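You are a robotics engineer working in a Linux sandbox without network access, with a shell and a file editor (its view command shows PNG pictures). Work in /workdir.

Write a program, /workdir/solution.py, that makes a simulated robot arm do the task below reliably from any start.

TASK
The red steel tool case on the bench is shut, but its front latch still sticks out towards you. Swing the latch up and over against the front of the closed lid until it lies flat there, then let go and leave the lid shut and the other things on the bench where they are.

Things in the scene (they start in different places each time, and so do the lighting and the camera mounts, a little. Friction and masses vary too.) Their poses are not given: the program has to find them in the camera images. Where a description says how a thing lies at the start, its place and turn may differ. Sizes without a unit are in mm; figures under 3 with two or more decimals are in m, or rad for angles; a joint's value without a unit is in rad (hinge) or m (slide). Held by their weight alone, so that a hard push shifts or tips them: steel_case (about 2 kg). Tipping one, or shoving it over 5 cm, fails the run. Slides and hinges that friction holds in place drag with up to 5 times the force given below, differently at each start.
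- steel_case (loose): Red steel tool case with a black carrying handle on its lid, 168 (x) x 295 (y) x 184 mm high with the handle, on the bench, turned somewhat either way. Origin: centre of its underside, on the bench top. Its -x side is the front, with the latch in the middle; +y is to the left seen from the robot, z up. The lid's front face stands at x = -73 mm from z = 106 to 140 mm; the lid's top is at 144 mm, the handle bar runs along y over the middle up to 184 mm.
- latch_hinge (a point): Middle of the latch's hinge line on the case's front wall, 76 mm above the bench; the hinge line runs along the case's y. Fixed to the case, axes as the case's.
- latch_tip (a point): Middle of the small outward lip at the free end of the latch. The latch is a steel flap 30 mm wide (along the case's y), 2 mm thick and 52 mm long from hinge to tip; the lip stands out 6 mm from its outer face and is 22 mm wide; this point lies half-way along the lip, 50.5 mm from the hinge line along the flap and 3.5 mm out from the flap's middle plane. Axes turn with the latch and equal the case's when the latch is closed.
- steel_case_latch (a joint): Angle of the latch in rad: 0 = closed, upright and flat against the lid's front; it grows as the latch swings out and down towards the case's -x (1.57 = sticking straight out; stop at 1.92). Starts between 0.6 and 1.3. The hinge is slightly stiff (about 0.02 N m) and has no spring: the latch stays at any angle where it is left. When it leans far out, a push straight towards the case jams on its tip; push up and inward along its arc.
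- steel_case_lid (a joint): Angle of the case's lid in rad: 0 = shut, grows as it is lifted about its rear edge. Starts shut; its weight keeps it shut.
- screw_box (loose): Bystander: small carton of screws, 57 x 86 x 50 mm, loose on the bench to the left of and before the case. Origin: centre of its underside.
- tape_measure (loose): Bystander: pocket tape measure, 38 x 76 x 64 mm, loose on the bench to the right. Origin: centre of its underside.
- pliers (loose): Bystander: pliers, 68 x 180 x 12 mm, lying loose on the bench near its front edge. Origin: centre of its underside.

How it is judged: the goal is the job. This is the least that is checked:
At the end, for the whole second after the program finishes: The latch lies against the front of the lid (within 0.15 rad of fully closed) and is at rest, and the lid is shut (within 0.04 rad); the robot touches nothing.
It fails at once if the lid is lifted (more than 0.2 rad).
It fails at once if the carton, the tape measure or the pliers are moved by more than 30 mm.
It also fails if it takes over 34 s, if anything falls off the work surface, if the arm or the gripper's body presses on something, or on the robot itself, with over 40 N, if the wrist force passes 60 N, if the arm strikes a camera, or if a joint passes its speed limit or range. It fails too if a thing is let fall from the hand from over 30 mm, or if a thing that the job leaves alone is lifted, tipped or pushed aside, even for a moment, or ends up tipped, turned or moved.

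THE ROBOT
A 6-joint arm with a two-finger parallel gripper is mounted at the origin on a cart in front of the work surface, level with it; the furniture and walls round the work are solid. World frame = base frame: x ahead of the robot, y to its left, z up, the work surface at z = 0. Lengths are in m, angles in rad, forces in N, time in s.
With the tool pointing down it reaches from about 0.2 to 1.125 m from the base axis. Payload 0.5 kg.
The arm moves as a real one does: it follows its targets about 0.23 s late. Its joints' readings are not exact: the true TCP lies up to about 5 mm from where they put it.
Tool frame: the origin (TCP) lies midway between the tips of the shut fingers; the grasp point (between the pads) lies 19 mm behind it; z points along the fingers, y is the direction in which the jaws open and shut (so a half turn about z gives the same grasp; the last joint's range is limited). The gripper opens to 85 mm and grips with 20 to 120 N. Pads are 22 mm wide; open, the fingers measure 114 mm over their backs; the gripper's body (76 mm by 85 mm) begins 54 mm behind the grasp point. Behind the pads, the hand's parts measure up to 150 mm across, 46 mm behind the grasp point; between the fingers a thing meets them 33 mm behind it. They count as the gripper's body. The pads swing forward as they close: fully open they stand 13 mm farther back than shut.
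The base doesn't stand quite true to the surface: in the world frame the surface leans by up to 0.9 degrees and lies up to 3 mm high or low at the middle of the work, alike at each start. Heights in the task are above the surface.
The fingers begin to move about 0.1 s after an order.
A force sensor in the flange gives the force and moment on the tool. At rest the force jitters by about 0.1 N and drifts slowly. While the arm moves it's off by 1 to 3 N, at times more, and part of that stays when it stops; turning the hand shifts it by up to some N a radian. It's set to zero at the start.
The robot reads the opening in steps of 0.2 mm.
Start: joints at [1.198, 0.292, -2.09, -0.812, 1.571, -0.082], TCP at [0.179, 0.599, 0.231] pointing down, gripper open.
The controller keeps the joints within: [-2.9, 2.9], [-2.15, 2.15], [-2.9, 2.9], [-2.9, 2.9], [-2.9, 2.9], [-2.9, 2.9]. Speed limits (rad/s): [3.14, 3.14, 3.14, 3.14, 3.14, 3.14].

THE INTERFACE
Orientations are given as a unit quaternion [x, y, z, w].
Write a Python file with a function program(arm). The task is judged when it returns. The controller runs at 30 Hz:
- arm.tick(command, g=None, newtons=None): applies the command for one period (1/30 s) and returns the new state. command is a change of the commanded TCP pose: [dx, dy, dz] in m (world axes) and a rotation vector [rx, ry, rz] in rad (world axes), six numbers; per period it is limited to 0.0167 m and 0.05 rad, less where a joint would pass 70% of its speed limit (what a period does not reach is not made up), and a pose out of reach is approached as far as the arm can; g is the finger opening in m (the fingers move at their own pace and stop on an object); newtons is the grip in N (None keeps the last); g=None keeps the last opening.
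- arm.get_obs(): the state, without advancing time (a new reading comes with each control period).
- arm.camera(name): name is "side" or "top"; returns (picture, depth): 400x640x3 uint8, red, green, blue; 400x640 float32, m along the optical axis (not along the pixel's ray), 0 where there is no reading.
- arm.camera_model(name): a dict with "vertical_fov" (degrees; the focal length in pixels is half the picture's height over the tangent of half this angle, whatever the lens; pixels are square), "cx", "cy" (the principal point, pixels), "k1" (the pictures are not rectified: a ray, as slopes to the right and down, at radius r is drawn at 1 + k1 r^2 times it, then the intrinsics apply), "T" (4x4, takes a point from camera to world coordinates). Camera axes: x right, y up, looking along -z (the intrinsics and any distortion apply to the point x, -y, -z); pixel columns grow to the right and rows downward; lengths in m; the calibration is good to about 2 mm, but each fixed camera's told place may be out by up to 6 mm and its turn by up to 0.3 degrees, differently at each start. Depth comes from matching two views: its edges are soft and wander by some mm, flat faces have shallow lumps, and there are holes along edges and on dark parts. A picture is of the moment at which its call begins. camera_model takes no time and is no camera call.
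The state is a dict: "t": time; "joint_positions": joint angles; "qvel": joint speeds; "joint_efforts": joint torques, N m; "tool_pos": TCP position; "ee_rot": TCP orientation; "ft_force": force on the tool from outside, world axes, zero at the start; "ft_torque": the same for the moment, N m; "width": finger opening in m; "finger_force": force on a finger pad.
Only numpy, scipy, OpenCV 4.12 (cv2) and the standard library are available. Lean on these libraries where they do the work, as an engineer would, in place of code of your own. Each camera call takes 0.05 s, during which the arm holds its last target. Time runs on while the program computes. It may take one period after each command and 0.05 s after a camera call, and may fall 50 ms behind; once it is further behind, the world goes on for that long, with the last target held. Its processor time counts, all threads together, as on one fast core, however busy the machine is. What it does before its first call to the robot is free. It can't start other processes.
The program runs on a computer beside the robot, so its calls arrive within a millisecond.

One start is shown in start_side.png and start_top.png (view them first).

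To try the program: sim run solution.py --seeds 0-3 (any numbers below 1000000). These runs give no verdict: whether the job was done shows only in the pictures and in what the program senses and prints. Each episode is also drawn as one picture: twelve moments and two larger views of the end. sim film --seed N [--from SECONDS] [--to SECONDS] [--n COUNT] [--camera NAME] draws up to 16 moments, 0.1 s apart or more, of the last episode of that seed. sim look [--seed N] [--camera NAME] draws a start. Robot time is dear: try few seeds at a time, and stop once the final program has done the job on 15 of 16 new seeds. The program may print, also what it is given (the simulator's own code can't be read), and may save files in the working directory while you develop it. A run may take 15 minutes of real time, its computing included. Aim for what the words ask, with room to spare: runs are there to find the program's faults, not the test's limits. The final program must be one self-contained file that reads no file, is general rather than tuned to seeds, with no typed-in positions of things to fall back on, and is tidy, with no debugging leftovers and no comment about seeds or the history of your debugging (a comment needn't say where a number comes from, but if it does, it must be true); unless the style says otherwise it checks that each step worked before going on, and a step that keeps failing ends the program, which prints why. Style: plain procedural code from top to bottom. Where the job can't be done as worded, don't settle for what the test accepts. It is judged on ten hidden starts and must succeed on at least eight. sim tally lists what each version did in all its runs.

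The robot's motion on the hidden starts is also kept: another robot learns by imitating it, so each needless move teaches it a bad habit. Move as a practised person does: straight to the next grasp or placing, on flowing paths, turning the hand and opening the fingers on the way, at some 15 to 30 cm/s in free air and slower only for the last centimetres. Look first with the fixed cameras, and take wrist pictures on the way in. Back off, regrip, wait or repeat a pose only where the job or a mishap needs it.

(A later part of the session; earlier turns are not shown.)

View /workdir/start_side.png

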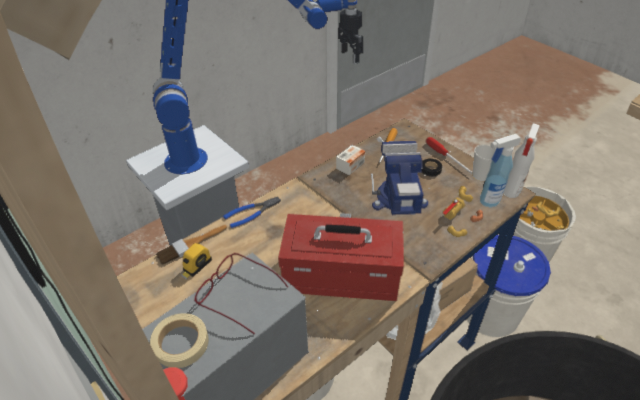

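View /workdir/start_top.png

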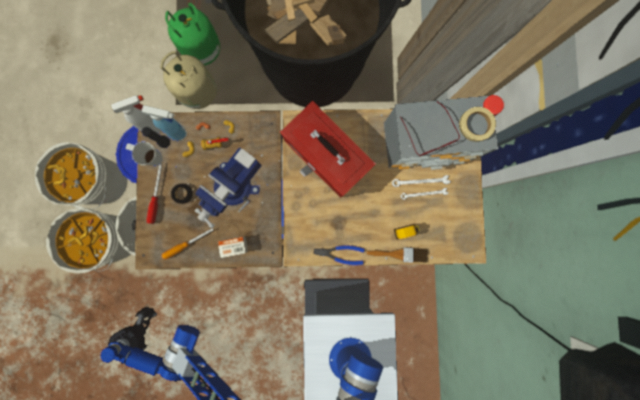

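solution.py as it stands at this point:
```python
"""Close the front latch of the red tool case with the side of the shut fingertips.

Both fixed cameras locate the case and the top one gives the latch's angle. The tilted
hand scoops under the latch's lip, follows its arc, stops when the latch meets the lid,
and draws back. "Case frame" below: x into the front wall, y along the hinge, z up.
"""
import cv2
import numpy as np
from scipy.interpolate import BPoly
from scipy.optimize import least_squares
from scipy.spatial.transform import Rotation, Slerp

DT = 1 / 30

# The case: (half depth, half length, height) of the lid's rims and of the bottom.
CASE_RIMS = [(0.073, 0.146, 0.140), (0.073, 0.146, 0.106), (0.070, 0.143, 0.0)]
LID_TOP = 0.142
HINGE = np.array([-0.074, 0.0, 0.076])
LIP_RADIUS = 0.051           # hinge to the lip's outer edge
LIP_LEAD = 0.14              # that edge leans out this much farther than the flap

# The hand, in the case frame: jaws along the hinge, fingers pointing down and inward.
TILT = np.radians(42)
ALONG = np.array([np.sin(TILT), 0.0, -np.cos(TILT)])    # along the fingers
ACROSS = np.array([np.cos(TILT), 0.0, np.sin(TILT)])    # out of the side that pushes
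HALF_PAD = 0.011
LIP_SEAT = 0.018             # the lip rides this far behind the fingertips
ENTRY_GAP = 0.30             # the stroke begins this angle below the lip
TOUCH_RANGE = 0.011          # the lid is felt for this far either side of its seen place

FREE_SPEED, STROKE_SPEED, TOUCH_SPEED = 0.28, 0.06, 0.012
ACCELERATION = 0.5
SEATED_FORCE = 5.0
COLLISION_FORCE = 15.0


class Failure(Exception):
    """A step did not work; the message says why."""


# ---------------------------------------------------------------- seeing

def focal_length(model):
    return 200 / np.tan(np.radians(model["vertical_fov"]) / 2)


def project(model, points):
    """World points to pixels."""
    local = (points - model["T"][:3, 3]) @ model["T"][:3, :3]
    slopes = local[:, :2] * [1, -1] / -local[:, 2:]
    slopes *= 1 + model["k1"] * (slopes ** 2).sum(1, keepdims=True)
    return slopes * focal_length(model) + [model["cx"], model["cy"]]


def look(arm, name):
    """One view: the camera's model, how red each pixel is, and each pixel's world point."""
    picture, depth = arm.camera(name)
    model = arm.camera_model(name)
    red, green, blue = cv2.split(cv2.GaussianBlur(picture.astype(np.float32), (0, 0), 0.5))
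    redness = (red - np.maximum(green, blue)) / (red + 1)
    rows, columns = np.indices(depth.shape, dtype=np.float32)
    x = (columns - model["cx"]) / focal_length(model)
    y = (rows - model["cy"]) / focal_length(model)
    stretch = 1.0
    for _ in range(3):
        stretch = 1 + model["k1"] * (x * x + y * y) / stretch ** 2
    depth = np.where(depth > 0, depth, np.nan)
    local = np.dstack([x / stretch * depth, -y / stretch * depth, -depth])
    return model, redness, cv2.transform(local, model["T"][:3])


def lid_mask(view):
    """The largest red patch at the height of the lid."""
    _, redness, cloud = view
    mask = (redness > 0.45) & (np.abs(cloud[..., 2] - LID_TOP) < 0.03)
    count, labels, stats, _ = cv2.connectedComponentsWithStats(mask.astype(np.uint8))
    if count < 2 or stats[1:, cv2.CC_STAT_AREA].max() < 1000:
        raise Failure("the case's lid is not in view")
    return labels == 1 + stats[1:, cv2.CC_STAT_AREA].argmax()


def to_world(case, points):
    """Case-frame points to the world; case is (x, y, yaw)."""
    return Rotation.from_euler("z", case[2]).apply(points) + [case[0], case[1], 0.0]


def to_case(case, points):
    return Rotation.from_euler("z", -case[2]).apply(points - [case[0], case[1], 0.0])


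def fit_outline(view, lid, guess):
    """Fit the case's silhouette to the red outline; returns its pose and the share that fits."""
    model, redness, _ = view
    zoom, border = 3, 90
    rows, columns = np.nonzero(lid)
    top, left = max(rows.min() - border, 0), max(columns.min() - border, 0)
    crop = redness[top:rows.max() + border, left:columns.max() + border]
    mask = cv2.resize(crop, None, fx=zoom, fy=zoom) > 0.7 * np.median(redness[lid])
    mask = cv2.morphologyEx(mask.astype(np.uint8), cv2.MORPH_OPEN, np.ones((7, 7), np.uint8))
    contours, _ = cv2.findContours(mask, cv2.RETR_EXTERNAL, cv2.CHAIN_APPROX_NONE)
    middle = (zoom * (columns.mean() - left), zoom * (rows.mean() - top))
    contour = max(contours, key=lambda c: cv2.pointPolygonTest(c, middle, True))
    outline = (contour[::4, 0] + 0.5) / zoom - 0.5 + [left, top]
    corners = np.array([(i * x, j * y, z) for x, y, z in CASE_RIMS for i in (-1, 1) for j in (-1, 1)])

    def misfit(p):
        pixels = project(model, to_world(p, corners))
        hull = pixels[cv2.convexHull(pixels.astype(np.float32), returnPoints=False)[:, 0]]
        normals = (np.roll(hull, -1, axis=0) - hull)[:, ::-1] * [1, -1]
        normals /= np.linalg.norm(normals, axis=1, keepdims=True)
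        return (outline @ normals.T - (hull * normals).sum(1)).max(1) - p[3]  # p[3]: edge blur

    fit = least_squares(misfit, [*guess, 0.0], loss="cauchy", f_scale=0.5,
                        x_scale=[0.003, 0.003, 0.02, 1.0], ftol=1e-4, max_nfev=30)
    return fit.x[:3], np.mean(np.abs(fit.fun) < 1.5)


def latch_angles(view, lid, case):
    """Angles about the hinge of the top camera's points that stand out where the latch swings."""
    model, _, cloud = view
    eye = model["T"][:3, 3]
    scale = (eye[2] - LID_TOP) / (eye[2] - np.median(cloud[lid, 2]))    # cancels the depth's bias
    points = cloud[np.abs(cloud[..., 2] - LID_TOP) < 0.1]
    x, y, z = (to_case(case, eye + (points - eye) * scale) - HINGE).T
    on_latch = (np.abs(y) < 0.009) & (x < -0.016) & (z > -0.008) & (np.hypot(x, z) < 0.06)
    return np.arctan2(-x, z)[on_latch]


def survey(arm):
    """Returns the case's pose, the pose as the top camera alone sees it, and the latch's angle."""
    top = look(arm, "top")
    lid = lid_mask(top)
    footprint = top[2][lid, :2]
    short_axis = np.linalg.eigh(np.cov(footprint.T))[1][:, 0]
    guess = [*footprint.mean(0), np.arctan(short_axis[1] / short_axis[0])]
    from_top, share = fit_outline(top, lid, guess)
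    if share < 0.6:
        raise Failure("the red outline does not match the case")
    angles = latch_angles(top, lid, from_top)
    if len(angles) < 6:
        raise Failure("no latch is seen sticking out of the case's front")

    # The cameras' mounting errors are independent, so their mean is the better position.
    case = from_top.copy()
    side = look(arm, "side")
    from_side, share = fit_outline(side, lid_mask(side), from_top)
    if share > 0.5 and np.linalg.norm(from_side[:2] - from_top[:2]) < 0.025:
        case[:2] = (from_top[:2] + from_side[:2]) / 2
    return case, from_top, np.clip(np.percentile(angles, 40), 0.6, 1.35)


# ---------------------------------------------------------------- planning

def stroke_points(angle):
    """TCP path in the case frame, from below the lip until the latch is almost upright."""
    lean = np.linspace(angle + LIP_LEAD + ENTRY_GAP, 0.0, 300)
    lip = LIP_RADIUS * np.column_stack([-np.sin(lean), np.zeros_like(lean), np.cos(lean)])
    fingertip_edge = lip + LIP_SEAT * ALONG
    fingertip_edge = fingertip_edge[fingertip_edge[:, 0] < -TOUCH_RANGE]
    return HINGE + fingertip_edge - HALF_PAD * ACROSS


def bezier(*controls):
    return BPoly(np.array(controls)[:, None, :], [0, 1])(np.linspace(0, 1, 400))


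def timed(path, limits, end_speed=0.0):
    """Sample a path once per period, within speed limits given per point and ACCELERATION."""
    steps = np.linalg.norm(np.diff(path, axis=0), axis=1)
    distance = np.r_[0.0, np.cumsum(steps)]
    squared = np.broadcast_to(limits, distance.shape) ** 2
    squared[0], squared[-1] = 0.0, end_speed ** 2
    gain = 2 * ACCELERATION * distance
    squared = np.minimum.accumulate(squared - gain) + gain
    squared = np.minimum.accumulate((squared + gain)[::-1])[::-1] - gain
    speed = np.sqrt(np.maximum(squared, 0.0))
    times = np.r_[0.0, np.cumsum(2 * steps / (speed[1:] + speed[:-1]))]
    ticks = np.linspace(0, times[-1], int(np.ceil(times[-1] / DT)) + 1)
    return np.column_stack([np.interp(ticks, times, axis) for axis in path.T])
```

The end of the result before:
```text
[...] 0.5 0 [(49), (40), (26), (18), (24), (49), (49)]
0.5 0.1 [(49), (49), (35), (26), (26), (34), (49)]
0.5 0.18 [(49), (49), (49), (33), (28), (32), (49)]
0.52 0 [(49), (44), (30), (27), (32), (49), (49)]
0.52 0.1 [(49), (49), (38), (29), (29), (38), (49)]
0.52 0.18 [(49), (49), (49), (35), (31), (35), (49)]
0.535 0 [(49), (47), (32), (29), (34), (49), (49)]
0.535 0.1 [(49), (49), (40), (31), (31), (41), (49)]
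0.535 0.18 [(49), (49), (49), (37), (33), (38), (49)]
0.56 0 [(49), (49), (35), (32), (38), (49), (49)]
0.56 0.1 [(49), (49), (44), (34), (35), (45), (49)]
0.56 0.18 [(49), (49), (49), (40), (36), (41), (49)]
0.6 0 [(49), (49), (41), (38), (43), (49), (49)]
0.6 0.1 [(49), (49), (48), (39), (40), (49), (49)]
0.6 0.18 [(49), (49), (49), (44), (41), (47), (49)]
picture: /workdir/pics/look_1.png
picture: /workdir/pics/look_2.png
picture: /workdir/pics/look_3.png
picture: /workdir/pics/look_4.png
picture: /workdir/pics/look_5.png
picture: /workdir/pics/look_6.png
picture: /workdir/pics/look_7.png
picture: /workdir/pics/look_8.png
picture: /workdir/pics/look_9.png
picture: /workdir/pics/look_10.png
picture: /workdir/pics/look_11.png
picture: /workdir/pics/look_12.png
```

```bash
cd /workdir; python3 -c "
import cv2,numpy as np
T=[cv2.imread(f'pics/look_{i}.png') for i in range(1,13)];print(T[0].shape)
k=T[0].shape[1]/640
T=[cv2.resize(t[int(80*k):int(290*k),int(190*k):int(450*k)],(450,363)) for t in T]
cv2.imwrite('a.png',np.vstack([np.hstack(T[i:i+4]) for i in(0,4,8)]))"
```

View /workdir/a.png

```text
(400, 640, 3)
```

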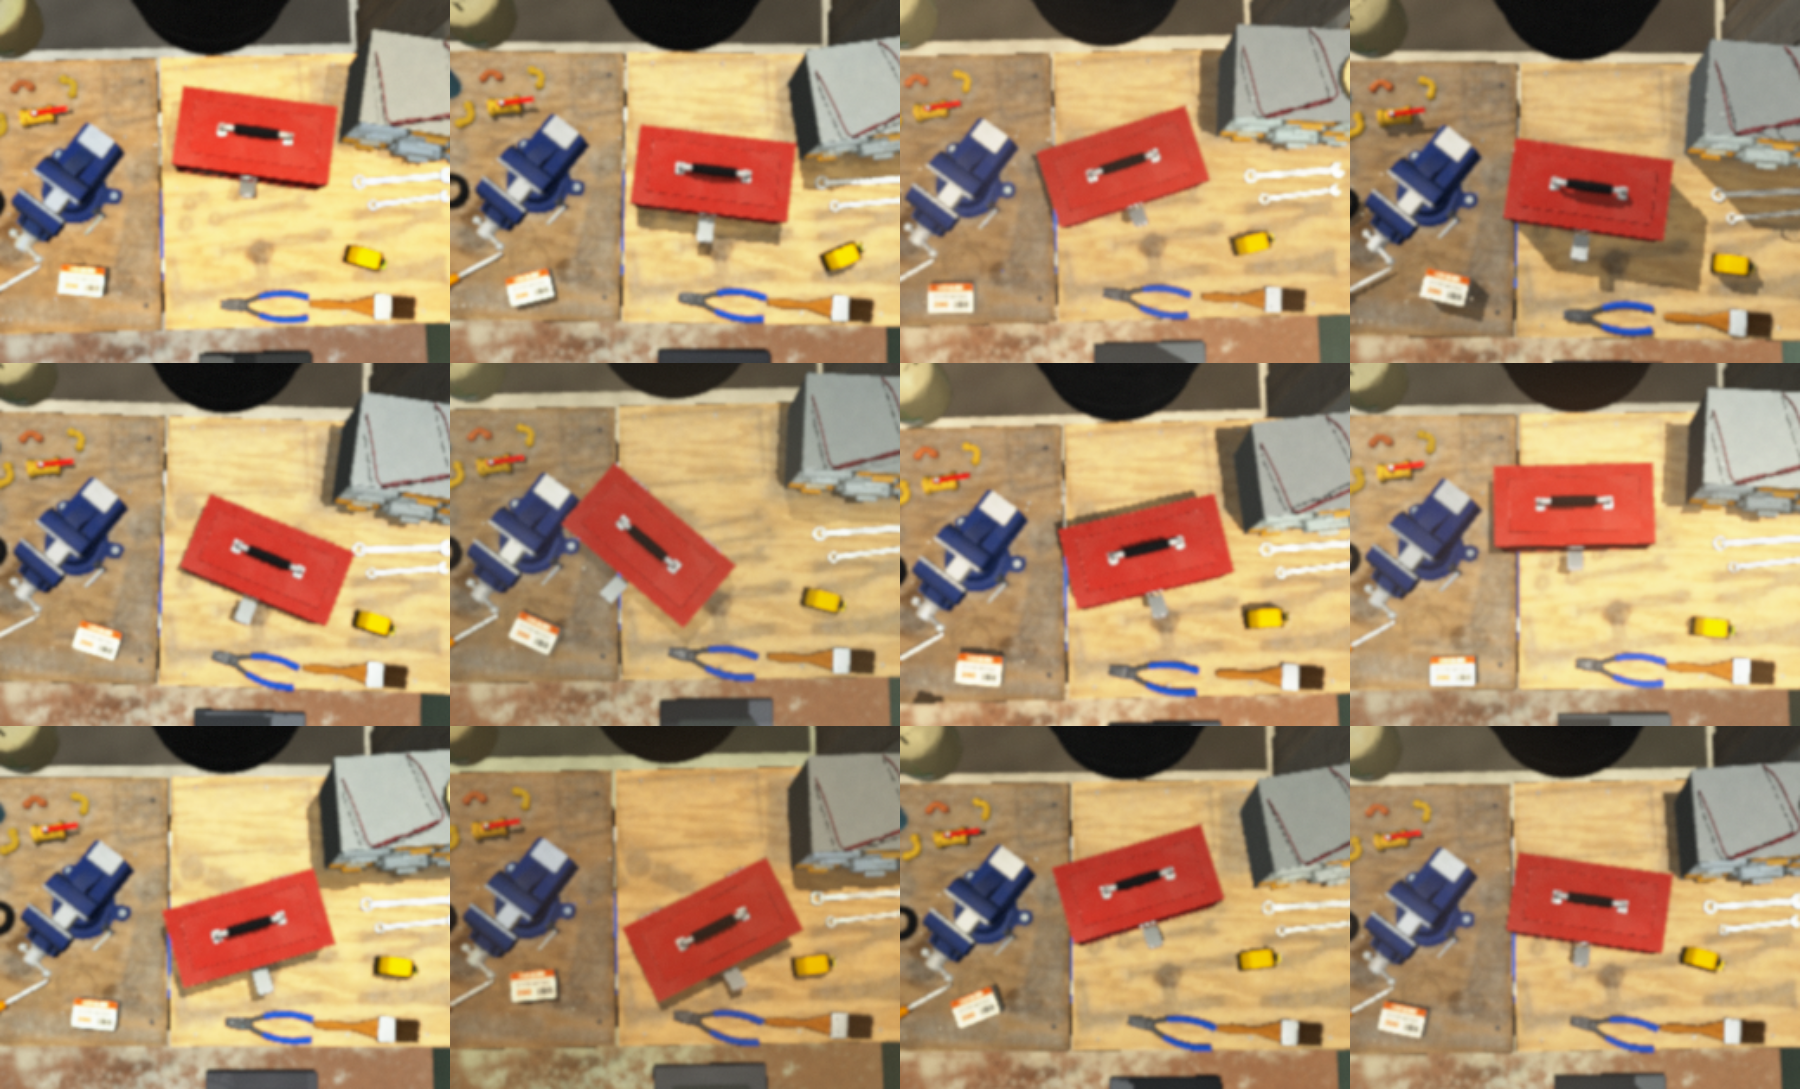

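```bash
cd /workdir; python3 - <<'E'
s=open('solution.py').read()
a=s.index('# The hand, in the case frame');b=s.index('class Failure')
s=s[:a]+'''# The hand: jaws along the hinge, fingers tilted from straight down towards the case.
MAX_TILT, END_TILT = np.radians([40, 12])
HALF_PAD = 0.011
LIP_SEAT = 0.020             # the lip rides this far behind the fingertips
ENTRY_GAP = 0.012            # between finger and lip as the stroke begins
TOUCH_RANGE = 0.012          # the lid is felt for this far either side of where it was seen
WITHDRAWAL = np.array([-0.08, 0.0, 0.05])

# The arm's link lengths, fitted to its joint and TCP readings.
SHOULDER_HEIGHT, SIDE_OFFSET = 0.2419, 0.0511
UPPER_ARM, FOREARM, WRIST_LINK, TOOL_LENGTH = 0.5574, 0.4589, 0.1466, 0.2115
JOINT_LIMIT = 2.86           # a little inside the range of joints 3 and 4

FREE_SPEED, STROKE_SPEED, TOUCH_SPEED = 0.28, 0.06, 0.012
ACCELERATION = 0.5
LAG_TICKS = 7
COLLISION_FORCE = 15.0
FORCE_STEPS = (1.2, 2.5, 2.5)    # per attempt: the rise in force that means "on the lid"


'''+s[b:]
s=s[:s.index('# ---------------------------------------------------------------- planning')]+'''# ---------------------------------------------------------------- planning
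# A pose is a row of six in the case frame: the TCP, and the hand's turn from UPRIGHT
# as a rotation vector.

UPRIGHT = Rotation.from_euler("x", np.pi)


def hand_rotation(case, turns):
    return Rotation.from_euler("z", case[2]) * Rotation.from_rotvec(turns) * UPRIGHT


def current_pose(arm, case):
    state = arm.get_obs()
    turn = Rotation.from_euler("z", -case[2]) * Rotation.from_quat(state["ee_rot"]) * UPRIGHT.inv()
    return np.r_[to_case(case, state["tool_pos"]), turn.as_rotvec()]


def within_reach(case, poses):
    """Whether the elbow and the wrist's pitch joint, which bind near the base, stay in range."""
    fingers = hand_rotation(case, poses[:, 3:]).apply([0, 0, 1])
    x, y, z = (to_world(case, poses[:, :3]) - TOOL_LENGTH * fingers).T
    radius = np.sqrt(np.maximum(x * x + y * y - SIDE_OFFSET ** 2, 0))
    heading = np.arctan2(y, x) - np.arctan2(SIDE_OFFSET, radius)
    pitch = np.arctan2(-fingers[:, 2], fingers[:, 0] * np.cos(heading) + fingers[:, 1] * np.sin(heading))
    out = radius - WRIST_LINK * np.sin(pitch)
    up = z - SHOULDER_HEIGHT - WRIST_LINK * np.cos(pitch)
    elbow = np.arccos(np.clip((out ** 2 + up ** 2 - UPPER_ARM ** 2 - FOREARM ** 2)
                              / (2 * UPPER_ARM * FOREARM), -1, 1))
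    shoulder = np.arctan2(out, up) - np.arctan2(FOREARM * np.sin(elbow), UPPER_ARM + FOREARM * np.cos(elbow))
    return elbow.max() < JOINT_LIMIT and np.abs(pitch - shoulder - elbow).max() < JOINT_LIMIT


def leaning(angle):
    """Unit vectors that lean out from the case by the given angles from straight up."""
    return np.stack([-np.sin(angle), np.zeros_like(angle), np.cos(angle)], axis=-1)


def stroke(angle, entry_tilt):
    """Poses that meet the lip along its tangent and carry it round until TOUCH_RANGE is left."""
    first = angle + LIP_LEAD
    last = np.arcsin(np.sin(LIP_LEAD) + TOUCH_RANGE / LIP_RADIUS)
    lean = np.linspace(first, last, 150)
    tilt = np.linspace(entry_tilt, END_TILT, 150)
    tcp = (HINGE + LIP_RADIUS * leaning(lean) - LIP_SEAT * leaning(tilt)
           + HALF_PAD * leaning(tilt + np.pi / 2))
    arc = np.column_stack([tcp, np.outer(tilt, [0, -1, 0])])
    run_up = np.r_[ENTRY_GAP / np.cos(first - entry_tilt) * leaning(first + np.pi / 2), 0, 0, 0]
    return np.vstack([np.linspace(arc[0] + run_up, arc[0], 50, endpoint=False), arc])


def bezier(*controls):
    return BPoly(np.array(controls)[:, None, :], [0, 1])(np.linspace(0, 1, 400))


def path_length(poses):
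    return np.r_[0.0, np.cumsum(np.linalg.norm(np.diff(poses[:, :3], axis=0), axis=1))]


def approach(start, entry):
    """Poses that keep high over the bench, turning the hand on the way, then dip in front of the lip."""
    span = np.linalg.norm(entry[:2] - start[:2])
    over = np.r_[entry[:2] + [-0.07, 0], np.clip(0.6 * span, start[2], 0.30)]
    tcp = bezier(start[:3], (start[:3] + over) / 2, over, entry[:3] + [-0.025, 0, 0], entry[:3])
    distance = path_length(tcp)
    progress = distance / distance[-1]
    blend = progress ** 2 * (3 - 2 * progress)
    return np.column_stack([tcp, start[3:] + np.outer(blend, entry[3:] - start[3:])])


def timed(poses, limits, end_speed=0.0):
    """Resample poses to one per period, keeping to the speed limits and ACCELERATION."""
    distance = path_length(poses)
    squared = np.broadcast_to(limits, distance.shape) ** 2
    squared[0], squared[-1] = 0.0, end_speed ** 2
    gain = 2 * ACCELERATION * distance
    squared = np.minimum.accumulate(squared - gain) + gain
    squared = np.minimum.accumulate((squared + gain)[::-1])[::-1] - gain
    speed = np.sqrt(np.maximum(squared, 0.0))
    times = np.r_[0.0, np.cumsum(2 * np.diff(distance) / (speed[1:] + speed[:-1]))]
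    ticks = np.linspace(0, times[-1], int(np.ceil(times[-1] / DT)) + 1)
    return np.column_stack([np.interp(ticks, times, column) for column in poses.T])


def plan_swing(case, start, angle):
    """Approach and stroke as one timed path, tilted as far as the latch needs and the arm allows."""
    wanted = np.clip(angle + LIP_LEAD - 0.45, END_TILT, MAX_TILT)
    for tilt in np.arange(wanted, END_TILT - 0.01, -0.02):
        swing = stroke(angle, tilt)
        way_in = approach(start, swing[0])
        if within_reach(case, np.vstack([way_in, swing])[::10]):
            to_go = path_length(way_in[::-1])[::-1]
            limits = np.r_[np.minimum(FREE_SPEED, STROKE_SPEED + 2.0 * to_go[:-1]),
                           np.linspace(STROKE_SPEED, STROKE_SPEED / 2, len(swing))]
            return timed(np.vstack([way_in[:-1], swing]), limits, TOUCH_SPEED)
    raise Failure("the latch is too near the arm's base to be reached")


# ---------------------------------------------------------------- moving

def step(arm, case, last, pose):
    """Move the target from one pose to the next with the fingers shut; returns the new state."""
    shift = to_world(case, pose[:3]) - to_world(case, last[:3])
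    turn = hand_rotation(case, pose[3:]) * hand_rotation(case, last[3:]).inv()
    return arm.tick(np.r_[shift, turn.as_rotvec()], g=0.0, newtons=40)


def follow(arm, case, poses):
    """Run a timed path, watching that the hand keeps up and strikes nothing."""
    for i in range(1, len(poses)):
        state = step(arm, case, poses[i - 1], poses[i])
        due = to_world(case, poses[max(i - LAG_TICKS, 0), :3])
        if np.linalg.norm(state["ft_force"]) > COLLISION_FORCE:
            raise Failure("the hand ran into something")
        if np.linalg.norm(state["tool_pos"] - due) > 0.04:
            raise Failure("the hand does not follow its path")


def press_home(arm, case, pose, force_step):
    """Creep inward until the latch meets the lid; returns the last target and whether it was felt.

    The case slides at little more than the hinge's drag, and the sensor's zero wanders
    by as much, so the lid is told by a sudden rise in force, not by its level.
    """
    inward = np.array([np.cos(case[2]), np.sin(case[2]), 0.0])
    pushes = []
    for i in range(round(2 * TOUCH_RANGE / TOUCH_SPEED / DT)):
        last, pose = pose, pose + [TOUCH_SPEED * DT, 0, 0, 0, 0, 0]
        pushes.append(-step(arm, case, last, pose)["ft_force"] @ inward)
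        if i >= LAG_TICKS and min(pushes[-3:]) - np.median(pushes[-13:-3]) > force_step:
            return pose, True
    return pose, False


def withdraw(arm, case, pose):
    """Draw straight back off the latch and then up, clear of the top camera's view of it."""
    away = np.r_[WITHDRAWAL, 0, 0, 0]
    poses = timed(bezier(pose, pose + away * [0.6, 0, 0, 0, 0, 0], pose + away), FREE_SPEED)
    follow(arm, case, np.vstack([poses, np.tile(poses[-1], (LAG_TICKS, 1))]))


def latch_sticks_out(arm, case):
    top = look(arm, "top")
    lid = lid_mask(top)
    from_top, _ = fit_outline(top, lid, case)
    return len(latch_angles(top, lid, from_top)) >= MIN_LATCH_POINTS


def program(arm):
    try:
        for force_step in FORCE_STEPS:
            case, angle = survey(arm)
            poses = plan_swing(case, current_pose(arm, case), angle)
            follow(arm, case, poses)
            pose, felt = press_home(arm, case, poses[-1], force_step)
            withdraw(arm, case, pose)
            if not latch_sticks_out(arm, case):
                print("Latch closed;", "the lid was felt." if felt else "seen, but the lid was not felt.")
                return
            print("The latch still sticks out.")
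        raise Failure(f"the latch is not closed after {len(FORCE_STEPS)} attempts")
    except Failure as reason:
        print("Stopped:", reason)
'''
s=s.replace('BPoly\nfrom','BPoly\nfrom').replace('Rotation, Slerp','Rotation')
s=s.replace('''"""Returns the case's pose, the pose as the top camera alone sees it, and the latch's angle."""''','''"""Returns the case's pose and the latch's angle."""''')
s=s.replace('return case, from_top, np.clip(np.percentile(angles, 40), 0.6, 1.35)','return case, np.clip(np.percentile(angles, 40), 0.4, 1.3)')
s=s.replace('len(angles) < 6','len(angles) < MIN_LATCH_POINTS').replace("\n\n# The hand: jaws","\nMIN_LATCH_POINTS = 4         # depth points that count as a latch sticking out\n\n# The hand: jaws")
open('solution.py','w').write(s)
E
cat > off.py <<'E'
from solution import *
import pickle,per
np.set_printoptions(suppress=True,precision=1,linewidth=200)
S=np.array([.17888,.598,.23015]);Q=Rotation.from_quat([.80209,.5972,-.00109,.00068])
class A:
    def get_obs(s):return dict(tool_pos=S,ee_rot=Q.as_quat())
def lag(P):
    P=np.vstack([P[:1]]*2+[P]+[P[-1:]]*15)
    for k in(.29,.29):
        o=P.copy()
        for i in range(1,len(P)):o[i]=o[i-1]+k*(P[i]-o[i-1])
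        P=o
    return P
# 2D kinematic push
def push(P,th,ex,ez):
    seat=[];mingap=1
    P=np.column_stack([np.interp(np.arange(0,len(P)-1,.25),np.arange(len(P)),c) for c in P.T])
    pts=np.array([(r,.001) for r in np.linspace(.005,.049,45)]+[(.0495,.007),(.0515,.007)])
    for p in P:
        if abs(p[1])>.03:continue
        t=-p[4];al=np.array([np.sin(t),-np.cos(t)]);ac=np.array([np.cos(t),np.sin(t)]);c=p[[0,2]]-HINGE[[0,2]]-[ex,ez]
        th0=th
        while th>0:
            X=np.outer(pts[:,0],[-np.sin(th),np.cos(th)])+np.outer(pts[:,1],[-np.cos(th),-np.sin(th)])-c
            ins=(X@al<0)&(abs(X@ac)<.011)
            if not ins.any():break
            th-=.003
        if th<th0: seat.append(-(X@al)[-1]);mingap=min(mingap,th-th0)
    return th,(min(seat)*1e3,max(seat)*1e3) if seat else None,mingap
for case,th in (((.535,0,0),1.3),((.65,.1,0),1.3),((.6,.1,.9),.9),((.6,.1,-.7),.6)):
    case=np.array(case)
    for dth in(-.12,0,.12):
        P=plan_swing(case,current_pose(A(),case),min(th+dth,1.3));n=len(P)
        P=np.vstack([P,P[-1]+np.outer(np.arange(1,61),[.0004,0,0,0,0,0])]);P=lag(P)
        r=[push(P,th,ex,ez) for ex,ez in((0,0),(.01,0),(-.01,0),(0,.008),(0,-.008),(.008,-.007),(-.008,.007),(.008,.007),(-.008,-.007))]
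        print(case,th,dth,'T%.1f tilt %.0f zmin %.0f'%(n/30,np.degrees(-P[:,4].min()),P[:,2].min()*1e3),[(round(a,2),int(b[0]),int(b[1]),round(c,2)) if b else 'MISS' for a,b,c in r])
# clearance
im,C,m=per.load(6,'top');C=C[np.isfinite(C[...,2])];C[:,2]-=.01
V=C[(C[:,2]>.03)&(C[:,2]<.3)&(C[:,0]>.33)&(C[:,0]<.85)&((C[:,1]>.27)|(C[:,1]<-.13))&(abs(C[:,1])<.7)];print('vise h',V[(V[:,1]>.27)&(V[:,1]<.5)][:,2].max())
from scipy.spatial import cKDTree
kd=cKDTree(V);worst=[]
for x in(.52,.6,.7):
  for y in(-.02,.08,.18):
    row=[]
    for yaw in(-1,-.5,0,.5,1):
      case=np.array([x,y,yaw]);cc=cv=1
      for th in(.6,1.3):
        P=lag(plan_swing(case,current_pose(A(),case),th));k=P[:,2].argmin();R=Rotation.from_rotvec(P[:,3:])*UPRIGHT
        for o,r in(([0,0,-.01],.015),([0,0,-.09],.045),([0,.045,-.065],.022),([0,-.045,-.065],.022),([0,0,-.21],.05)):
            X=P[:,:3]+R.apply(o);d=np.linalg.norm(np.maximum(np.c_[abs(X[:,0])-.073,abs(X[:,1])-.147,X[:,2]-.144],0),axis=1)-r
            cc=min(cc,d[:k].min());cv=min(cv,kd.query(to_world(case,X))[0].min()-r)
        e=P[-1]+[.024,0,0,0,0,0];assert within_reach(case,(P[-1]+np.r_[WITHDRAWAL,0,0,0])[None])
      row.append((int(cc*1e3),int(cv*1e3),int(np.degrees(-P[k,4]))))
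    print(x,y,row)
E
python3 off.py
```

```text
[0.5 0.  0. ] 1.3 -0.12 T5.0 tilt 14 zmin 48 [(-0.0, 21, 24, -0.01), (-0.0, 3, 24, -0.01), (-0.0, 24, 40, -0.01), (-0.0, 25, 32, -0.01), (-0.0, 13, 17, -0.01), (-0.0, 2, 17, -0.01), (-0.0, 30, 41, -0.01), (-0.0, 11, 31, -0.01), (-0.0, 17, 32, -0.01)]
[0.5 0.  0. ] 1.3 0 T5.3 tilt 14 zmin 33 [(-0.0, 21, 24, -0.01), (-0.0, 3, 24, -0.01), (-0.0, 24, 47, -0.01), (-0.0, 26, 32, -0.01), (-0.0, 13, 19, -0.01), (-0.0, 2, 17, -0.01), (-0.0, 30, 46, -0.01), (-0.0, 11, 31, -0.01), (-0.0, 17, 39, -0.01)]
[0.5 0.  0. ] 1.3 0.12 T5.3 tilt 14 zmin 33 [(-0.0, 21, 24, -0.01), (-0.0, 3, 24, -0.01), (-0.0, 24, 47, -0.01), (-0.0, 26, 32, -0.01), (-0.0, 13, 19, -0.01), (-0.0, 2, 17, -0.01), (-0.0, 30, 46, -0.01), (-0.0, 11, 31, -0.01), (-0.0, 17, 39, -0.01)]
[0.7 0.1 0. ] 1.3 -0.12 T4.5 tilt 40 zmin 58 [(-0.0, 19, 24, -0.01), (-0.0, 8, 24, -0.01), (-0.0, 3, 31, -0.09), (-0.0, 23, 32, -0.01), (-0.0, 13, 17, -0.01), (-0.0, 8, 17, -0.01), (-0.0, 30, 33, -0.01), (-0.0, 13, 31, -0.01), (-0.0, 4, 26, -0.13)]
[0.7 0.1 0. ] 1.3 0 T4.7 tilt 40 zmin 50 [(-0.0, 21, 24, -0.01), (-0.0, 8, 24, -0.01), (-0.0, 1, 33, -0.02), (-0.0, 23, 32, -0.01), (-0.0, 13, 19, -0.01), (-0.0, 9, 17, -0.01), (-0.0, 30, 33, -0.01), (-0.0, 13, 31, -0.01), (-0.0, 2, 28, -0.06)]
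[0.7 0.1 0. ] 1.3 0.12 T4.7 tilt 40 zmin 50 [(-0.0, 21, 24, -0.01), (-0.0, 8, 24, -0.01), (-0.0, 1, 33, -0.02), (-0.0, 23, 32, -0.01), (-0.0, 13, 19, -0.01), (-0.0, 9, 17, -0.01), (-0.0, 30, 33, -0.01), (-0.0, 13, 31, -0.01), (-0.0, 2, 28, -0.06)]
[0.6 0.1 0.9] 0.9 -0.12 T4.3 tilt 27 zmin 79 [(-0.0, 19, 24, -0.01), (-0.0, 11, 24, -0.01), (-0.0, 1, 28, -0.04), (-0.0, 25, 32, -0.01), (-0.0, 12, 16, -0.01), (-0.0, 8, 17, -0.01), (-0.0, 29, 32, -0.01), (-0.0, 18, 31, -0.01), (-0.0, 1, 21, -0.04)]
[0.6 0.1 0.9] 0.9 0 T4.5 tilt 34 zmin 73 [(-0.0, 20, 24, -0.01), (-0.0, 12, 24, -0.01), (-0.0, 0, 29, -0.02), (-0.0, 26, 32, -0.01), (-0.0, 13, 16, -0.01), (-0.0, 9, 17, -0.01), (-0.0, 30, 32, -0.01), (-0.0, 19, 31, -0.01), (-0.0, 0, 23, -0.01)]
[0.6 0.1 0.9] 0.9 0.12 T4.6 tilt 40 zmin 67 [(-0.0, 21, 24, -0.01), (-0.0, 12, 24, -0.01), (-0.0, 24, 30, -0.01), (-0.0, 26, 32, -0.01), (-0.0, 13, 16, -0.01), (-0.0, 9, 17, -0.01), (-0.0, 30, 32, -0.01), (-0.0, 19, 31, -0.01), (-0.0, 17, 24, -0.01)]
[ 0.6  0.1 -0.7] 0.6 -0.12 T3.4 tilt 12 zmin 92 [(-0.0, 19, 24, -0.01), (-0.0, 14, 24, -0.01), (-0.0, 19, 25, -0.01), (-0.0, 26, 32, -0.01), (-0.0, 11, 16, -0.01), (-0.0, 9, 17, -0.01), (-0.0, 27, 31, -0.01), (-0.0, 22, 31, -0.01), (-0.0, 12, 18, -0.01)]
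[ 0.6  0.1 -0.7] 0.6 0 T3.5 tilt 17 zmin 87 [(-0.0, 20, 24, -0.01), (-0.0, 14, 24, -0.01), (-0.0, 24, 27, -0.01), (-0.0, 27, 32, -0.01), (-0.0, 13, 16, -0.01), (-0.0, 9, 17, -0.01), (-0.0, 30, 32, -0.01), (-0.0, 22, 31, -0.01), (-0.0, 17, 19, -0.01)]
[ 0.6  0.1 -0.7] 0.6 0.12 T3.6 tilt 23 zmin 81 [(-0.0, 21, 24, -0.01), (-0.0, 15, 24, -0.01), (-0.0, 24, 28, -0.01), (-0.0, 27, 32, -0.01), (-0.0, 13, 16, -0.01), (-0.0, 10, 17, -0.01), (-0.0, 30, 32, -0.01), (-0.0, 22, 31, -0.01), (-0.0, 17, 21, -0.01)]
vise h 0.16468028817447666
Traceback (most recent call last):
  File "/workdir/off.py", line 52, in <module>
    e=P[-1]+[.024,0,0,0,0,0];assert within_reach(case,(P[-1]+np.r_[WITHDRAWAL,0,0,0])[None])
                                    ~~~~~~~~~~~~^^^^^^^^^^^^^^^^^^^^^^^^^^^^^^^^^^^^^^^^^^^^
AssertionError
```

```bash
cd /workdir; python3 - <<'E'
s=open('solution.py').read()
a=s.index('def approach');b=s.index('def timed')
s=s[:a]+'''def approach(start, entry):
    """Poses that keep high over the bench, turning the hand on the way, then scoop under the lip.

    Most of the tilt comes in the scoop itself, which keeps the wrist away from the base.
    """
    span = np.linalg.norm(entry[:2] - start[:2])
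    over = np.r_[entry[:2] + [-0.035, 0], np.clip(0.6 * span, start[2], 0.30)]
    tcp = bezier(start[:3], (start[:3] + over) / 2, over, entry[:3] + [-0.055, 0, 0], entry[:3])
    distance = path_length(tcp)
    progress = distance / distance[-1]
    start_turn = 1 - progress ** 2 * (3 - 2 * progress)
    entry_turn = progress * np.exp((distance - distance[-1]) / 0.18)
    return np.column_stack([tcp, np.outer(start_turn, start[3:]) + np.outer(entry_turn, entry[3:])])


'''+s[b:]
s=s.replace('''    away = np.r_[WITHDRAWAL, 0, 0, 0]
    poses = timed(bezier(pose, pose + away * [0.6, 0, 0, 0, 0, 0], pose + away), FREE_SPEED)
''','''    back = pose + [0.6 * WITHDRAWAL[0], 0, 0, 0, 0, 0]
    poses = timed(bezier(pose, back, np.r_[pose[:3] + WITHDRAWAL, 0, 0, 0]), FREE_SPEED)
''')
open('solution.py','w').write(s)
s=open('off.py').read()
s=s.replace("e=P[-1]+[.024,0,0,0,0,0];assert within_reach(case,(P[-1]+np.r_[WITHDRAWAL,0,0,0])[None])","e=P[-1]+[.005,0,0,0,0,0];assert within_reach(case,bezier(e,e+[.6*WITHDRAWAL[0],0,0,0,0,0],np.r_[e[:3]+WITHDRAWAL,0,0,0]))")
s=s.replace('(.52,.6,.7)','(.525,.55,.6,.7)').replace("np.degrees(-P[k,4])","np.degrees(-P[k-8:,4].min())").replace("(round(a,2),int","(round(abs(a),2),int")
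open('off.py','w').write(s)
E
python3 off.py
```

```text
[0.5 0.  0. ] 1.3 -0.12 T4.9 tilt 22 zmin 51 [(0.0, 20, 24, -0.01), (0.0, 5, 24, -0.01), (0.0, 24, 36, -0.01), (0.0, 24, 32, -0.01), (0.0, 13, 17, -0.01), (0.0, 4, 17, -0.01), (0.0, 30, 37, -0.01), (0.0, 12, 31, -0.01), (0.0, 17, 29, -0.01)]
[0.5 0.  0. ] 1.3 0 T5.1 tilt 23 zmin 41 [(0.0, 21, 24, -0.01), (0.0, 5, 24, -0.01), (0.0, 24, 39, -0.01), (0.0, 25, 32, -0.01), (0.0, 13, 19, -0.01), (0.0, 5, 17, -0.01), (0.0, 30, 38, -0.01), (0.0, 12, 31, -0.01), (0.0, 17, 33, -0.01)]
[0.5 0.  0. ] 1.3 0.12 T5.1 tilt 23 zmin 41 [(0.0, 21, 24, -0.01), (0.0, 5, 24, -0.01), (0.0, 24, 39, -0.01), (0.0, 25, 32, -0.01), (0.0, 13, 19, -0.01), (0.0, 5, 17, -0.01), (0.0, 30, 38, -0.01), (0.0, 12, 31, -0.01), (0.0, 17, 33, -0.01)]
[0.7 0.1 0. ] 1.3 -0.12 T4.5 tilt 40 zmin 56 [(0.0, 19, 24, -0.01), (0.0, 8, 24, -0.01), (0.0, 24, 32, -0.01), (0.0, 23, 32, -0.01), (0.0, 13, 17, -0.01), (0.0, 8, 17, -0.01), (0.0, 30, 33, -0.01), (0.0, 14, 31, -0.01), (0.0, 5, 26, -0.01)]
[0.7 0.1 0. ] 1.3 0 T4.7 tilt 40 zmin 49 [(0.0, 21, 24, -0.01), (0.0, 8, 24, -0.01), (0.0, 24, 33, -0.01), (0.0, 23, 32, -0.01), (0.0, 13, 19, -0.01), (0.0, 9, 17, -0.01), (0.0, 30, 33, -0.01), (0.0, 13, 31, -0.01), (0.0, 17, 28, -0.01)]
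[0.7 0.1 0. ] 1.3 0.12 T4.7 tilt 40 zmin 49 [(0.0, 21, 24, -0.01), (0.0, 8, 24, -0.01), (0.0, 24, 33, -0.01), (0.0, 23, 32, -0.01), (0.0, 13, 19, -0.01), (0.0, 9, 17, -0.01), (0.0, 30, 33, -0.01), (0.0, 13, 31, -0.01), (0.0, 17, 28, -0.01)]
[0.6 0.1 0.9] 0.9 -0.12 T4.4 tilt 27 zmin 78 [(0.0, 19, 24, -0.01), (0.0, 11, 24, -0.01), (0.0, 22, 28, -0.01), (0.0, 25, 32, -0.01), (0.0, 12, 16, -0.01), (0.0, 8, 17, -0.01), (0.0, 29, 32, -0.01), (0.0, 18, 31, -0.01), (0.0, 13, 21, -0.01)]
[0.6 0.1 0.9] 0.9 0 T4.5 tilt 33 zmin 72 [(0.0, 20, 24, -0.01), (0.0, 12, 24, -0.01), (0.0, 24, 29, -0.01), (0.0, 26, 32, -0.01), (0.0, 13, 16, -0.01), (0.0, 9, 17, -0.01), (0.0, 30, 32, -0.01), (0.0, 19, 31, -0.01), (0.0, 17, 23, -0.01)]
[0.6 0.1 0.9] 0.9 0.12 T4.6 tilt 39 zmin 66 [(0.0, 21, 24, -0.01), (0.0, 12, 24, -0.01), (0.0, 24, 30, -0.01), (0.0, 26, 32, -0.01), (0.0, 13, 16, -0.01), (0.0, 9, 17, -0.01), (0.0, 30, 32, -0.01), (0.0, 19, 31, -0.01), (0.0, 17, 24, -0.01)]
[ 0.6  0.1 -0.7] 0.6 -0.12 T3.4 tilt 12 zmin 91 [(0.0, 19, 24, -0.01), (0.0, 14, 24, -0.01), (0.0, 21, 26, -0.01), (0.0, 26, 32, -0.01), (0.0, 11, 16, -0.01), (0.0, 9, 17, -0.01), (0.0, 28, 31, -0.01), (0.0, 22, 31, -0.01), (0.0, 14, 18, -0.01)]
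[ 0.6  0.1 -0.7] 0.6 0 T3.5 tilt 16 zmin 86 [(0.0, 20, 24, -0.01), (0.0, 14, 24, -0.01), (0.0, 24, 27, -0.01), (0.0, 27, 32, -0.01), (0.0, 13, 16, -0.01), (0.0, 9, 17, -0.01), (0.0, 30, 32, -0.01), (0.0, 22, 31, -0.01), (0.0, 17, 19, -0.01)]
[ 0.6  0.1 -0.7] 0.6 0.12 T3.6 tilt 23 zmin 80 [(0.0, 21, 24, -0.01), (0.0, 15, 24, -0.01), (0.0, 24, 28, -0.01), (0.0, 27, 32, -0.01), (0.0, 13, 16, -0.01), (0.0, 10, 17, -0.01), (0.0, 30, 32, -0.01), (0.0, 22, 31, -0.01), (0.0, 17, 21, -0.01)]
vise h 0.16468028817447666
0.525 -0.02 [(39, 155, 39), (39, 168, 35), (39, 132, 15), (38, 85, 39), (36, 27, 39)]
0.525 0.08 [(39, 75, 39), (38, 111, 39), (38, 179, 23), (38, 124, 32), (38, 49, 39)]
0.525 0.18 [(40, 32, 39), (39, 34, 39), (38, 86, 35), (38, 164, 32), (38, 133, 39)]
0.55 -0.02 [(39, 158, 39), (39, 160, 39), (39, 119, 29), (38, 62, 39), (37, 9, 39)]
0.55 0.08 [(39, 85, 39), (39, 116, 39), (38, 180, 30), (38, 107, 39), (38, 39, 39)]
0.55 0.18 [(40, 35, 39), (40, 43, 39), (39, 87, 38), (38, 165, 36), (38, 128, 39)]
0.6 -0.02 [(39, 159, 39), (39, 144, 39), (39, 84, 37), (39, 23, 39), (38, -12, 39)]
0.6 0.08 [(39, 83, 39), (39, 134, 39), (38, 164, 38), (38, 84, 39), (38, 37, 39)]
0.6 0.18 [(39, 7, 39), (38, 58, 39), (39, 98, 39), (39, 173, 39), (38, 122, 39)]
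0.7 -0.02 [(39, 120, 39), (39, 135, 39), (38, 57, 39), (38, 21, 39), (38, -6, 39)]
0.7 0.08 [(39, 31, 39), (39, 110, 39), (39, 150, 39), (39, 90, 39), (38, 47, 39)]
0.7 0.18 [(39, -34, 39), (39, 30, 39), (39, 96, 39), (38, 147, 39), (38, 116, 39)]
```

```bash
cd /workdir; python3 - <<'E'
s=open('solution.py').read()
s=s.replace("LIP_SEAT = 0.020             # the lip rides this far behind the fingertips","LIP_SEAT = (0.025, 0.018)    # how far behind the fingertips the lip rides, first and last")
s=s.replace("    tcp = (HINGE + LIP_RADIUS * leaning(lean) - LIP_SEAT * leaning(tilt)\n           + HALF_PAD * leaning(tilt + np.pi / 2))","    seat = np.linspace(*LIP_SEAT, 150)[:, None]\n    tcp = HINGE + LIP_RADIUS * leaning(lean) - seat * leaning(tilt) + HALF_PAD * leaning(tilt + np.pi / 2)")
s=s.replace("JOINT_LIMIT = 2.86 ","JOINT_LIMIT = 2.88 ").replace("np.radians([40, 12])","np.radians([38, 12])")
open('solution.py','w').write(s)
E
python3 off.py | cut -c1-260
cat > dev.py <<'E'

import pickle
_program=program
class Rec:
    def __init__(s,a): s.a=a;s.log=[];s.pics=[]
    def tick(s,c,**k):
        import sys
        o=s.a.tick(c,**k);f=sys._getframe(2);s.log.append((f.f_code.co_name if f.f_code.co_name!='follow' else f.f_back.f_code.co_name,np.array(c),o));return o
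    def camera(s,n): r=s.a.camera(n);s.pics.append((n,r,s.a.camera_model(n)));return r
    def __getattr__(s,n): return getattr(s.a,n)
_survey=survey;_seen=[]
def survey(arm):
    r=_survey(arm);_seen.append(r);return r
def program(arm):
    r=Rec(arm);_program(r);r.camera('side')
    fn='data/r_%.3f_%.3f.pkl'%tuple(_seen[0][0][:2]);print(fn,_seen)
    pickle.dump((_seen,r.log,r.pics),open(fn,'wb'))
E
cat > an.py <<'E'
import sys,pickle
from solution import *
np.set_printoptions(linewidth=250,suppress=True,precision=1)
tiles=[];plots=[]
for fn in sys.argv[1:]:
    seen,log,pics=pickle.load(open(fn,'rb'));case,ang=seen[0]
    class A:
        def __init__(s,p):s.p=p
        def camera(s,n):return s.p[1]
        def camera_model(s,n):return s.p[2]
    tops=[p for p in pics if p[0]=='top'];fits=[];row=[]
    for p in(tops[0],tops[-1]):
        v=look(A(p),'top');l=lid_mask(v);c,_=fit_outline(v,l,case);fits.append(c);n=len(latch_angles(v,l,c))
        X,Y=np.meshgrid(np.linspace(-.04,-.14,200),np.linspace(.04,-.04,160),indexing='ij')
        uv=project(v[0],to_world(c,np.c_[X.ravel(),Y.ravel(),np.full(X.size,.128)])).reshape(200,160,2).astype('f4')
        t=cv2.remap(p[1][0][...,::-1].copy(),uv[...,0],uv[...,1],cv2.INTER_CUBIC)
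        for x in(73,81,88.6): cv2.line(t,(0,int((x-40)*2)),(40,int((x-40)*2)),(0,255,0))
        row.append(t)
    d=to_case(fits[0],np.r_[fits[1][:2],0])*1e3
    R=Rotation.from_euler('z',-case[2]);F=R.apply([l[2]['ft_force'] for l in log]);ph=[l[0] for l in log]
    P=to_case(case,np.array([l[2]['tool_pos'] for l in log]));q=np.array([l[2]['joint_positions'] for l in log])
    lip=(P[:,0]+.011/np.cos(END_TILT)-.018*np.tan(END_TILT)+.0023*np.tan(END_TILT)+.081)*1e3
    k=[i for i,p in enumerate(ph) if p=='press_home'] or [len(ph)-1]
    print(fn,'yaw %.2f ang %.2f'%(case[2],ang),'moved',d[:2],'%.1fdeg'%np.degrees(fits[1][2]-fits[0][2]),'pts',n,'trig at %.1f max %.1f'%(lip[k[-1]],lip[k[0]:].max()),'ticks',len(k),'q %.2f %.2f'%(q[:,2].min(),q[:,3].min()),'T %.1f'%log[-1][2]['t'])
    im=np.full((200,560,3),255,'u1');a=k[0]-50;b=min(a+140,len(F))
    for f in range(-4,9): cv2.line(im,(0,135-f*15),(560,135-f*15),(225,225,225) if f else (120,120,120))
    for i in(k[0],k[-1]): cv2.line(im,((i-a)*4,0),((i-a)*4,200),(0,0,0))
    for y,c in((-F[:,0],(0,0,255)),(-F[:,1],(0,200,0)),(-F[:,2],(255,0,0))):
        cv2.polylines(im,[np.c_[np.arange(b-a)*4,135-y[a:b]*15].astype('i4')],False,c)
    cv2.putText(im,fn[7:-4],(2,14),0,.5,(0,0,0))
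    tiles.append(np.hstack(row+[im]))
if len(tiles)%2: tiles.append(tiles[0]*0)
cv2.imwrite('a.png',np.vstack([np.hstack(tiles[i:i+2]) for i in range(0,len(tiles),2)]))
E
cat solution.py dev.py > t.py; sim run t.py --seeds 0,3,7,13; python3 an.py $(ls -tr data/r_*)
```

View /workdir/a.png

```text
[0.5 0.  0. ] 1.3 -0.12 T4.9 tilt 29 zmin 49 [(0.0, 19, 26, -0.01), (0.0, 11, 22, -0.01), (0.0, 22, 39, -0.01), (0.0, 27, 30, -0.01), (0.0, 12, 22, -0.01), (0.0, 9, 15, -0.01), (0.0, 28, 39, -0.01), (0.0, 16, 29, -0.01), (0.0, 15, 33, -0.01)]
[0.5 0.  0. ] 1.3 0 T5.1 tilt 28 zmin 39 [(0.0, 19, 26, -0.01), (0.0, 10, 22, -0.01), (0.0, 22, 42, -0.01), (0.0, 26, 30, -0.01), (0.0, 12, 24, -0.01), (0.0, 9, 15, -0.01), (0.0, 28, 41, -0.01), (0.0, 16, 29, -0.01), (0.0, 15, 36, -0.01)]
[0.5 0.  0. ] 1.3 0.12 T5.1 tilt 28 zmin 39 [(0.0, 19, 26, -0.01), (0.0, 10, 22, -0.01), (0.0, 22, 42, -0.01), (0.0, 26, 30, -0.01), (0.0, 12, 24, -0.01), (0.0, 9, 15, -0.01), (0.0, 28, 41, -0.01), (0.0, 16, 29, -0.01), (0.0, 15, 36, -0.01)]
[0.7 0.1 0. ] 1.3 -0.12 T4.7 tilt 38 zmin 52 [(0.0, 19, 25, -0.01), (0.0, 12, 22, -0.01), (0.0, 22, 37, -0.01), (0.0, 27, 30, -0.01), (0.0, 12, 22, -0.01), (0.0, 9, 15, -0.01), (0.0, 28, 37, -0.01), (0.0, 17, 29, -0.01), (0.0, 15, 31, -0.01)]
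[0.7 0.1 0. ] 1.3 0 T4.9 tilt 38 zmin 44 [(0.0, 19, 26, -0.01), (0.0, 11, 22, -0.01), (0.0, 22, 39, -0.01), (0.0, 26, 30, -0.01), (0.0, 12, 24, -0.01), (0.0, 9, 15, -0.01), (0.0, 28, 38, -0.01), (0.0, 17, 29, -0.01), (0.0, 15, 34, -0.01)]
[0.7 0.1 0. ] 1.3 0.12 T4.9 tilt 38 zmin 44 [(0.0, 19, 26, -0.01), (0.0, 11, 22, -0.01), (0.0, 22, 39, -0.01), (0.0, 26, 30, -0.01), (0.0, 12, 24, -0.01), (0.0, 9, 15, -0.01), (0.0, 28, 38, -0.01), (0.0, 17, 29, -0.01), (0.0, 15, 34, -0.01)]
[0.6 0.1 0.9] 0.9 -0.12 T4.5 tilt 27 zmin 73 [(0.0, 19, 25, -0.01), (0.0, 14, 22, -0.01), (0.0, 22, 33, -0.01), (0.0, 27, 30, -0.01), (0.0, 12, 19, -0.01), (0.0, 9, 15, -0.01), (0.0, 28, 36, -0.01), (0.0, 22, 29, -0.01), (0.0, 15, 26, -0.01)]
[0.6 0.1 0.9] 0.9 0 T4.6 tilt 33 zmin 68 [(0.0, 19, 25, -0.01), (0.0, 14, 22, -0.01), (0.0, 22, 34, -0.01), (0.0, 27, 30, -0.01), (0.0, 12, 20, -0.01), (0.0, 9, 15, -0.01), (0.0, 28, 36, -0.01), (0.0, 21, 29, -0.01), (0.0, 15, 28, -0.01)]
[0.6 0.1 0.9] 0.9 0.12 T4.7 tilt 37 zmin 62 [(0.0, 19, 25, -0.01), (0.0, 14, 22, -0.01), (0.0, 22, 35, -0.01), (0.0, 27, 30, -0.01), (0.0, 12, 21, -0.01), (0.0, 9, 15, -0.01), (0.0, 28, 36, -0.01), (0.0, 20, 29, -0.01), (0.0, 15, 29, -0.01)]
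[ 0.6  0.1 -0.7] 0.6 -0.12 T3.5 tilt 12 zmin 87 [(0.0, 19, 24, -0.01), (0.0, 15, 22, -0.01), (0.0, 22, 30, -0.01), (0.0, 27, 31, -0.01), (0.0, 12, 17, -0.01), (0.0, 9, 15, -0.01), (0.0, 28, 36, -0.01), (0.0, 22, 29, -0.01), (0.0, 15, 23, -0.01)]
[ 0.6  0.1 -0.7] 0.6 0 T3.6 tilt 16 zmin 81 [(0.0, 19, 24, -0.01), (0.0, 14, 22, -0.01), (0.0, 22, 31, -0.01), (0.0, 27, 31, -0.01), (0.0, 12, 18, -0.01), (0.0, 9, 15, -0.01), (0.0, 28, 36, -0.01), (0.0, 22, 29, -0.01), (0.0, 15, 24, -0.01)]
[ 0.6  0.1 -0.7] 0.6 0.12 T3.8 tilt 23 zmin 76 [(0.0, 19, 24, -0.01), (0.0, 14, 22, -0.01), (0.0, 22, 32, -0.01), (0.0, 27, 30, -0.01), (0.0, 12, 18, -0.01), (0.0, 9, 15, -0.01), (0.0, 28, 36, -0.01), (0.0, 22, 29, -0.01), (0.0, 15, 26, -0.01)]
vise h 0.16468028817447666
0.525 -0.02 [(36, 160, 37), (36, 169, 36), (36, 132, 21), (36, 81, 37), (33, 22, 37)]
0.525 0.08 [(36, 77, 37), (36, 112, 37), (36, 178, 27), (36, 121, 35), (36, 49, 37)]
0.525 0.18 [(36, 31, 37), (36, 33, 37), (36, 84, 35), (36, 161, 33), (36, 135, 37)]
0.55 -0.02 [(36, 163, 37), (36, 161, 37), (36, 116, 30), (36, 58, 37), (34, 7, 37)]
0.55 0.08 [(36, 87, 37), (36, 117, 37), (36, 179, 32), (36, 106, 37), (36, 39, 37)]
0.55 0.18 [(36, 36, 37), (36, 43, 37), (36, 86, 37), (36, 163, 37), (36, 130, 37)]
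0.6 -0.02 [(36, 162, 37), (36, 145, 37), (36, 80, 37), (36, 20, 37), (36, -13, 37)]
0.6 0.08 [(36, 84, 37), (36, 135, 37), (36, 162, 37), (36, 83, 37), (36, 37, 37)]
0.6 0.18 [(36, 9, 37), (36, 59, 37), (36, 98, 37), (36, 171, 37), (36, 125, 37)]
0.7 -0.02 [(37, 124, 37), (36, 133, 37), (36, 56, 37), (36, 21, 37), (36, -7, 37)]
0.7 0.08 [(36, 32, 37), (36, 110, 37), (36, 149, 37), (36, 92, 37), (36, 47, 37)]
0.7 0.18 [(36, -31, 37), (36, 30, 37), (36, 97, 37), (36, 148, 37), (36, 117, 37)]
seed 0: ran (7.6 s)
  peaks (forces smoothed over 0.04 s; joint_speed as a share of its limit): {'wrist_N': 5.33, 'joint_speed': 0.38}
  printed:
    Latch closed; the lid was felt.
    data/r_0.600_0.170.pkl [(array([0.59990449, 0.17004778, 0.81857687]), np.float64(0.8457665039171651))]
seed 3: ran (8.13 s)
  peaks (forces smoothed over 0.04 s; joint_speed as a share of its limit): {'wrist_N': 7.3, 'joint_speed': 0.68}
  printed:
    Latch closed; the lid was felt.
    data/r_0.546_-0.000.pkl [(array([ 5.45913339e-01, -1.88292758e-04, -2.78708375e-01]), np.float64(1.1759226024217952))]
seed 7: ran (8.23 s)
  peaks (forces smoothed over 0.04 s; joint_speed as a share of its limit): {'wrist_N': 5.75, 'joint_speed': 0.68}
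  printed:
    Latch closed; the lid was felt.
    data/r_0.534_0.115.pkl [(array([ 0.53387315,  0.11464191, -0.06003021]), np.float64(1.2142192934329439))]
seed 13: ran (8.48 s, 0.05 s of it while the program computed)
  peaks (forces smoothed over 0.04 s; joint_speed as a share of its limit): {'wrist_N': 8.06, 'joint_speed': 0.31}
  printed:
    Latch closed; the lid was felt.
    data/r_0.581_0.165.pkl [(array([ 0.58099764,  0.16549462, -0.7254519 ]), np.float64(1.3))]
seed 0 drawn, picture: /workdir/pics/film_14_0.png
seed 3 drawn, picture: /workdir/pics/film_14_3.png
seed 7 drawn, picture: /workdir/pics/film_14_7.png
seed 13 drawn, picture: /workdir/pics/film_14_13.png
4 run
data/r_0.600_0.170.pkl yaw 0.82 ang 0.85 moved [2.6 0.2] -0.2deg pts 0 trig at -6.0 max -4.1 ticks 21 q -2.58 -2.05 T 6.2
data/r_0.546_-0.000.pkl yaw -0.28 ang 1.18 moved [1.  0.3] -0.2deg pts 0 trig at -6.7 max -5.7 ticks 25 q -2.82 -2.80 T 6.7
data/r_0.534_0.115.pkl yaw -0.06 ang 1.21 moved [1.3 0. ] -0.1deg pts 0 trig at -2.3 max -1.0 ticks 34 q -2.81 -2.80 T 6.8
data/r_0.581_0.165.pkl yaw -0.73 ang 1.30 moved [ 0.5 -0. ] -0.0deg pts 0 trig at 3.3 max 4.1 ticks 45 q -2.43 -1.79 T 7.0
```

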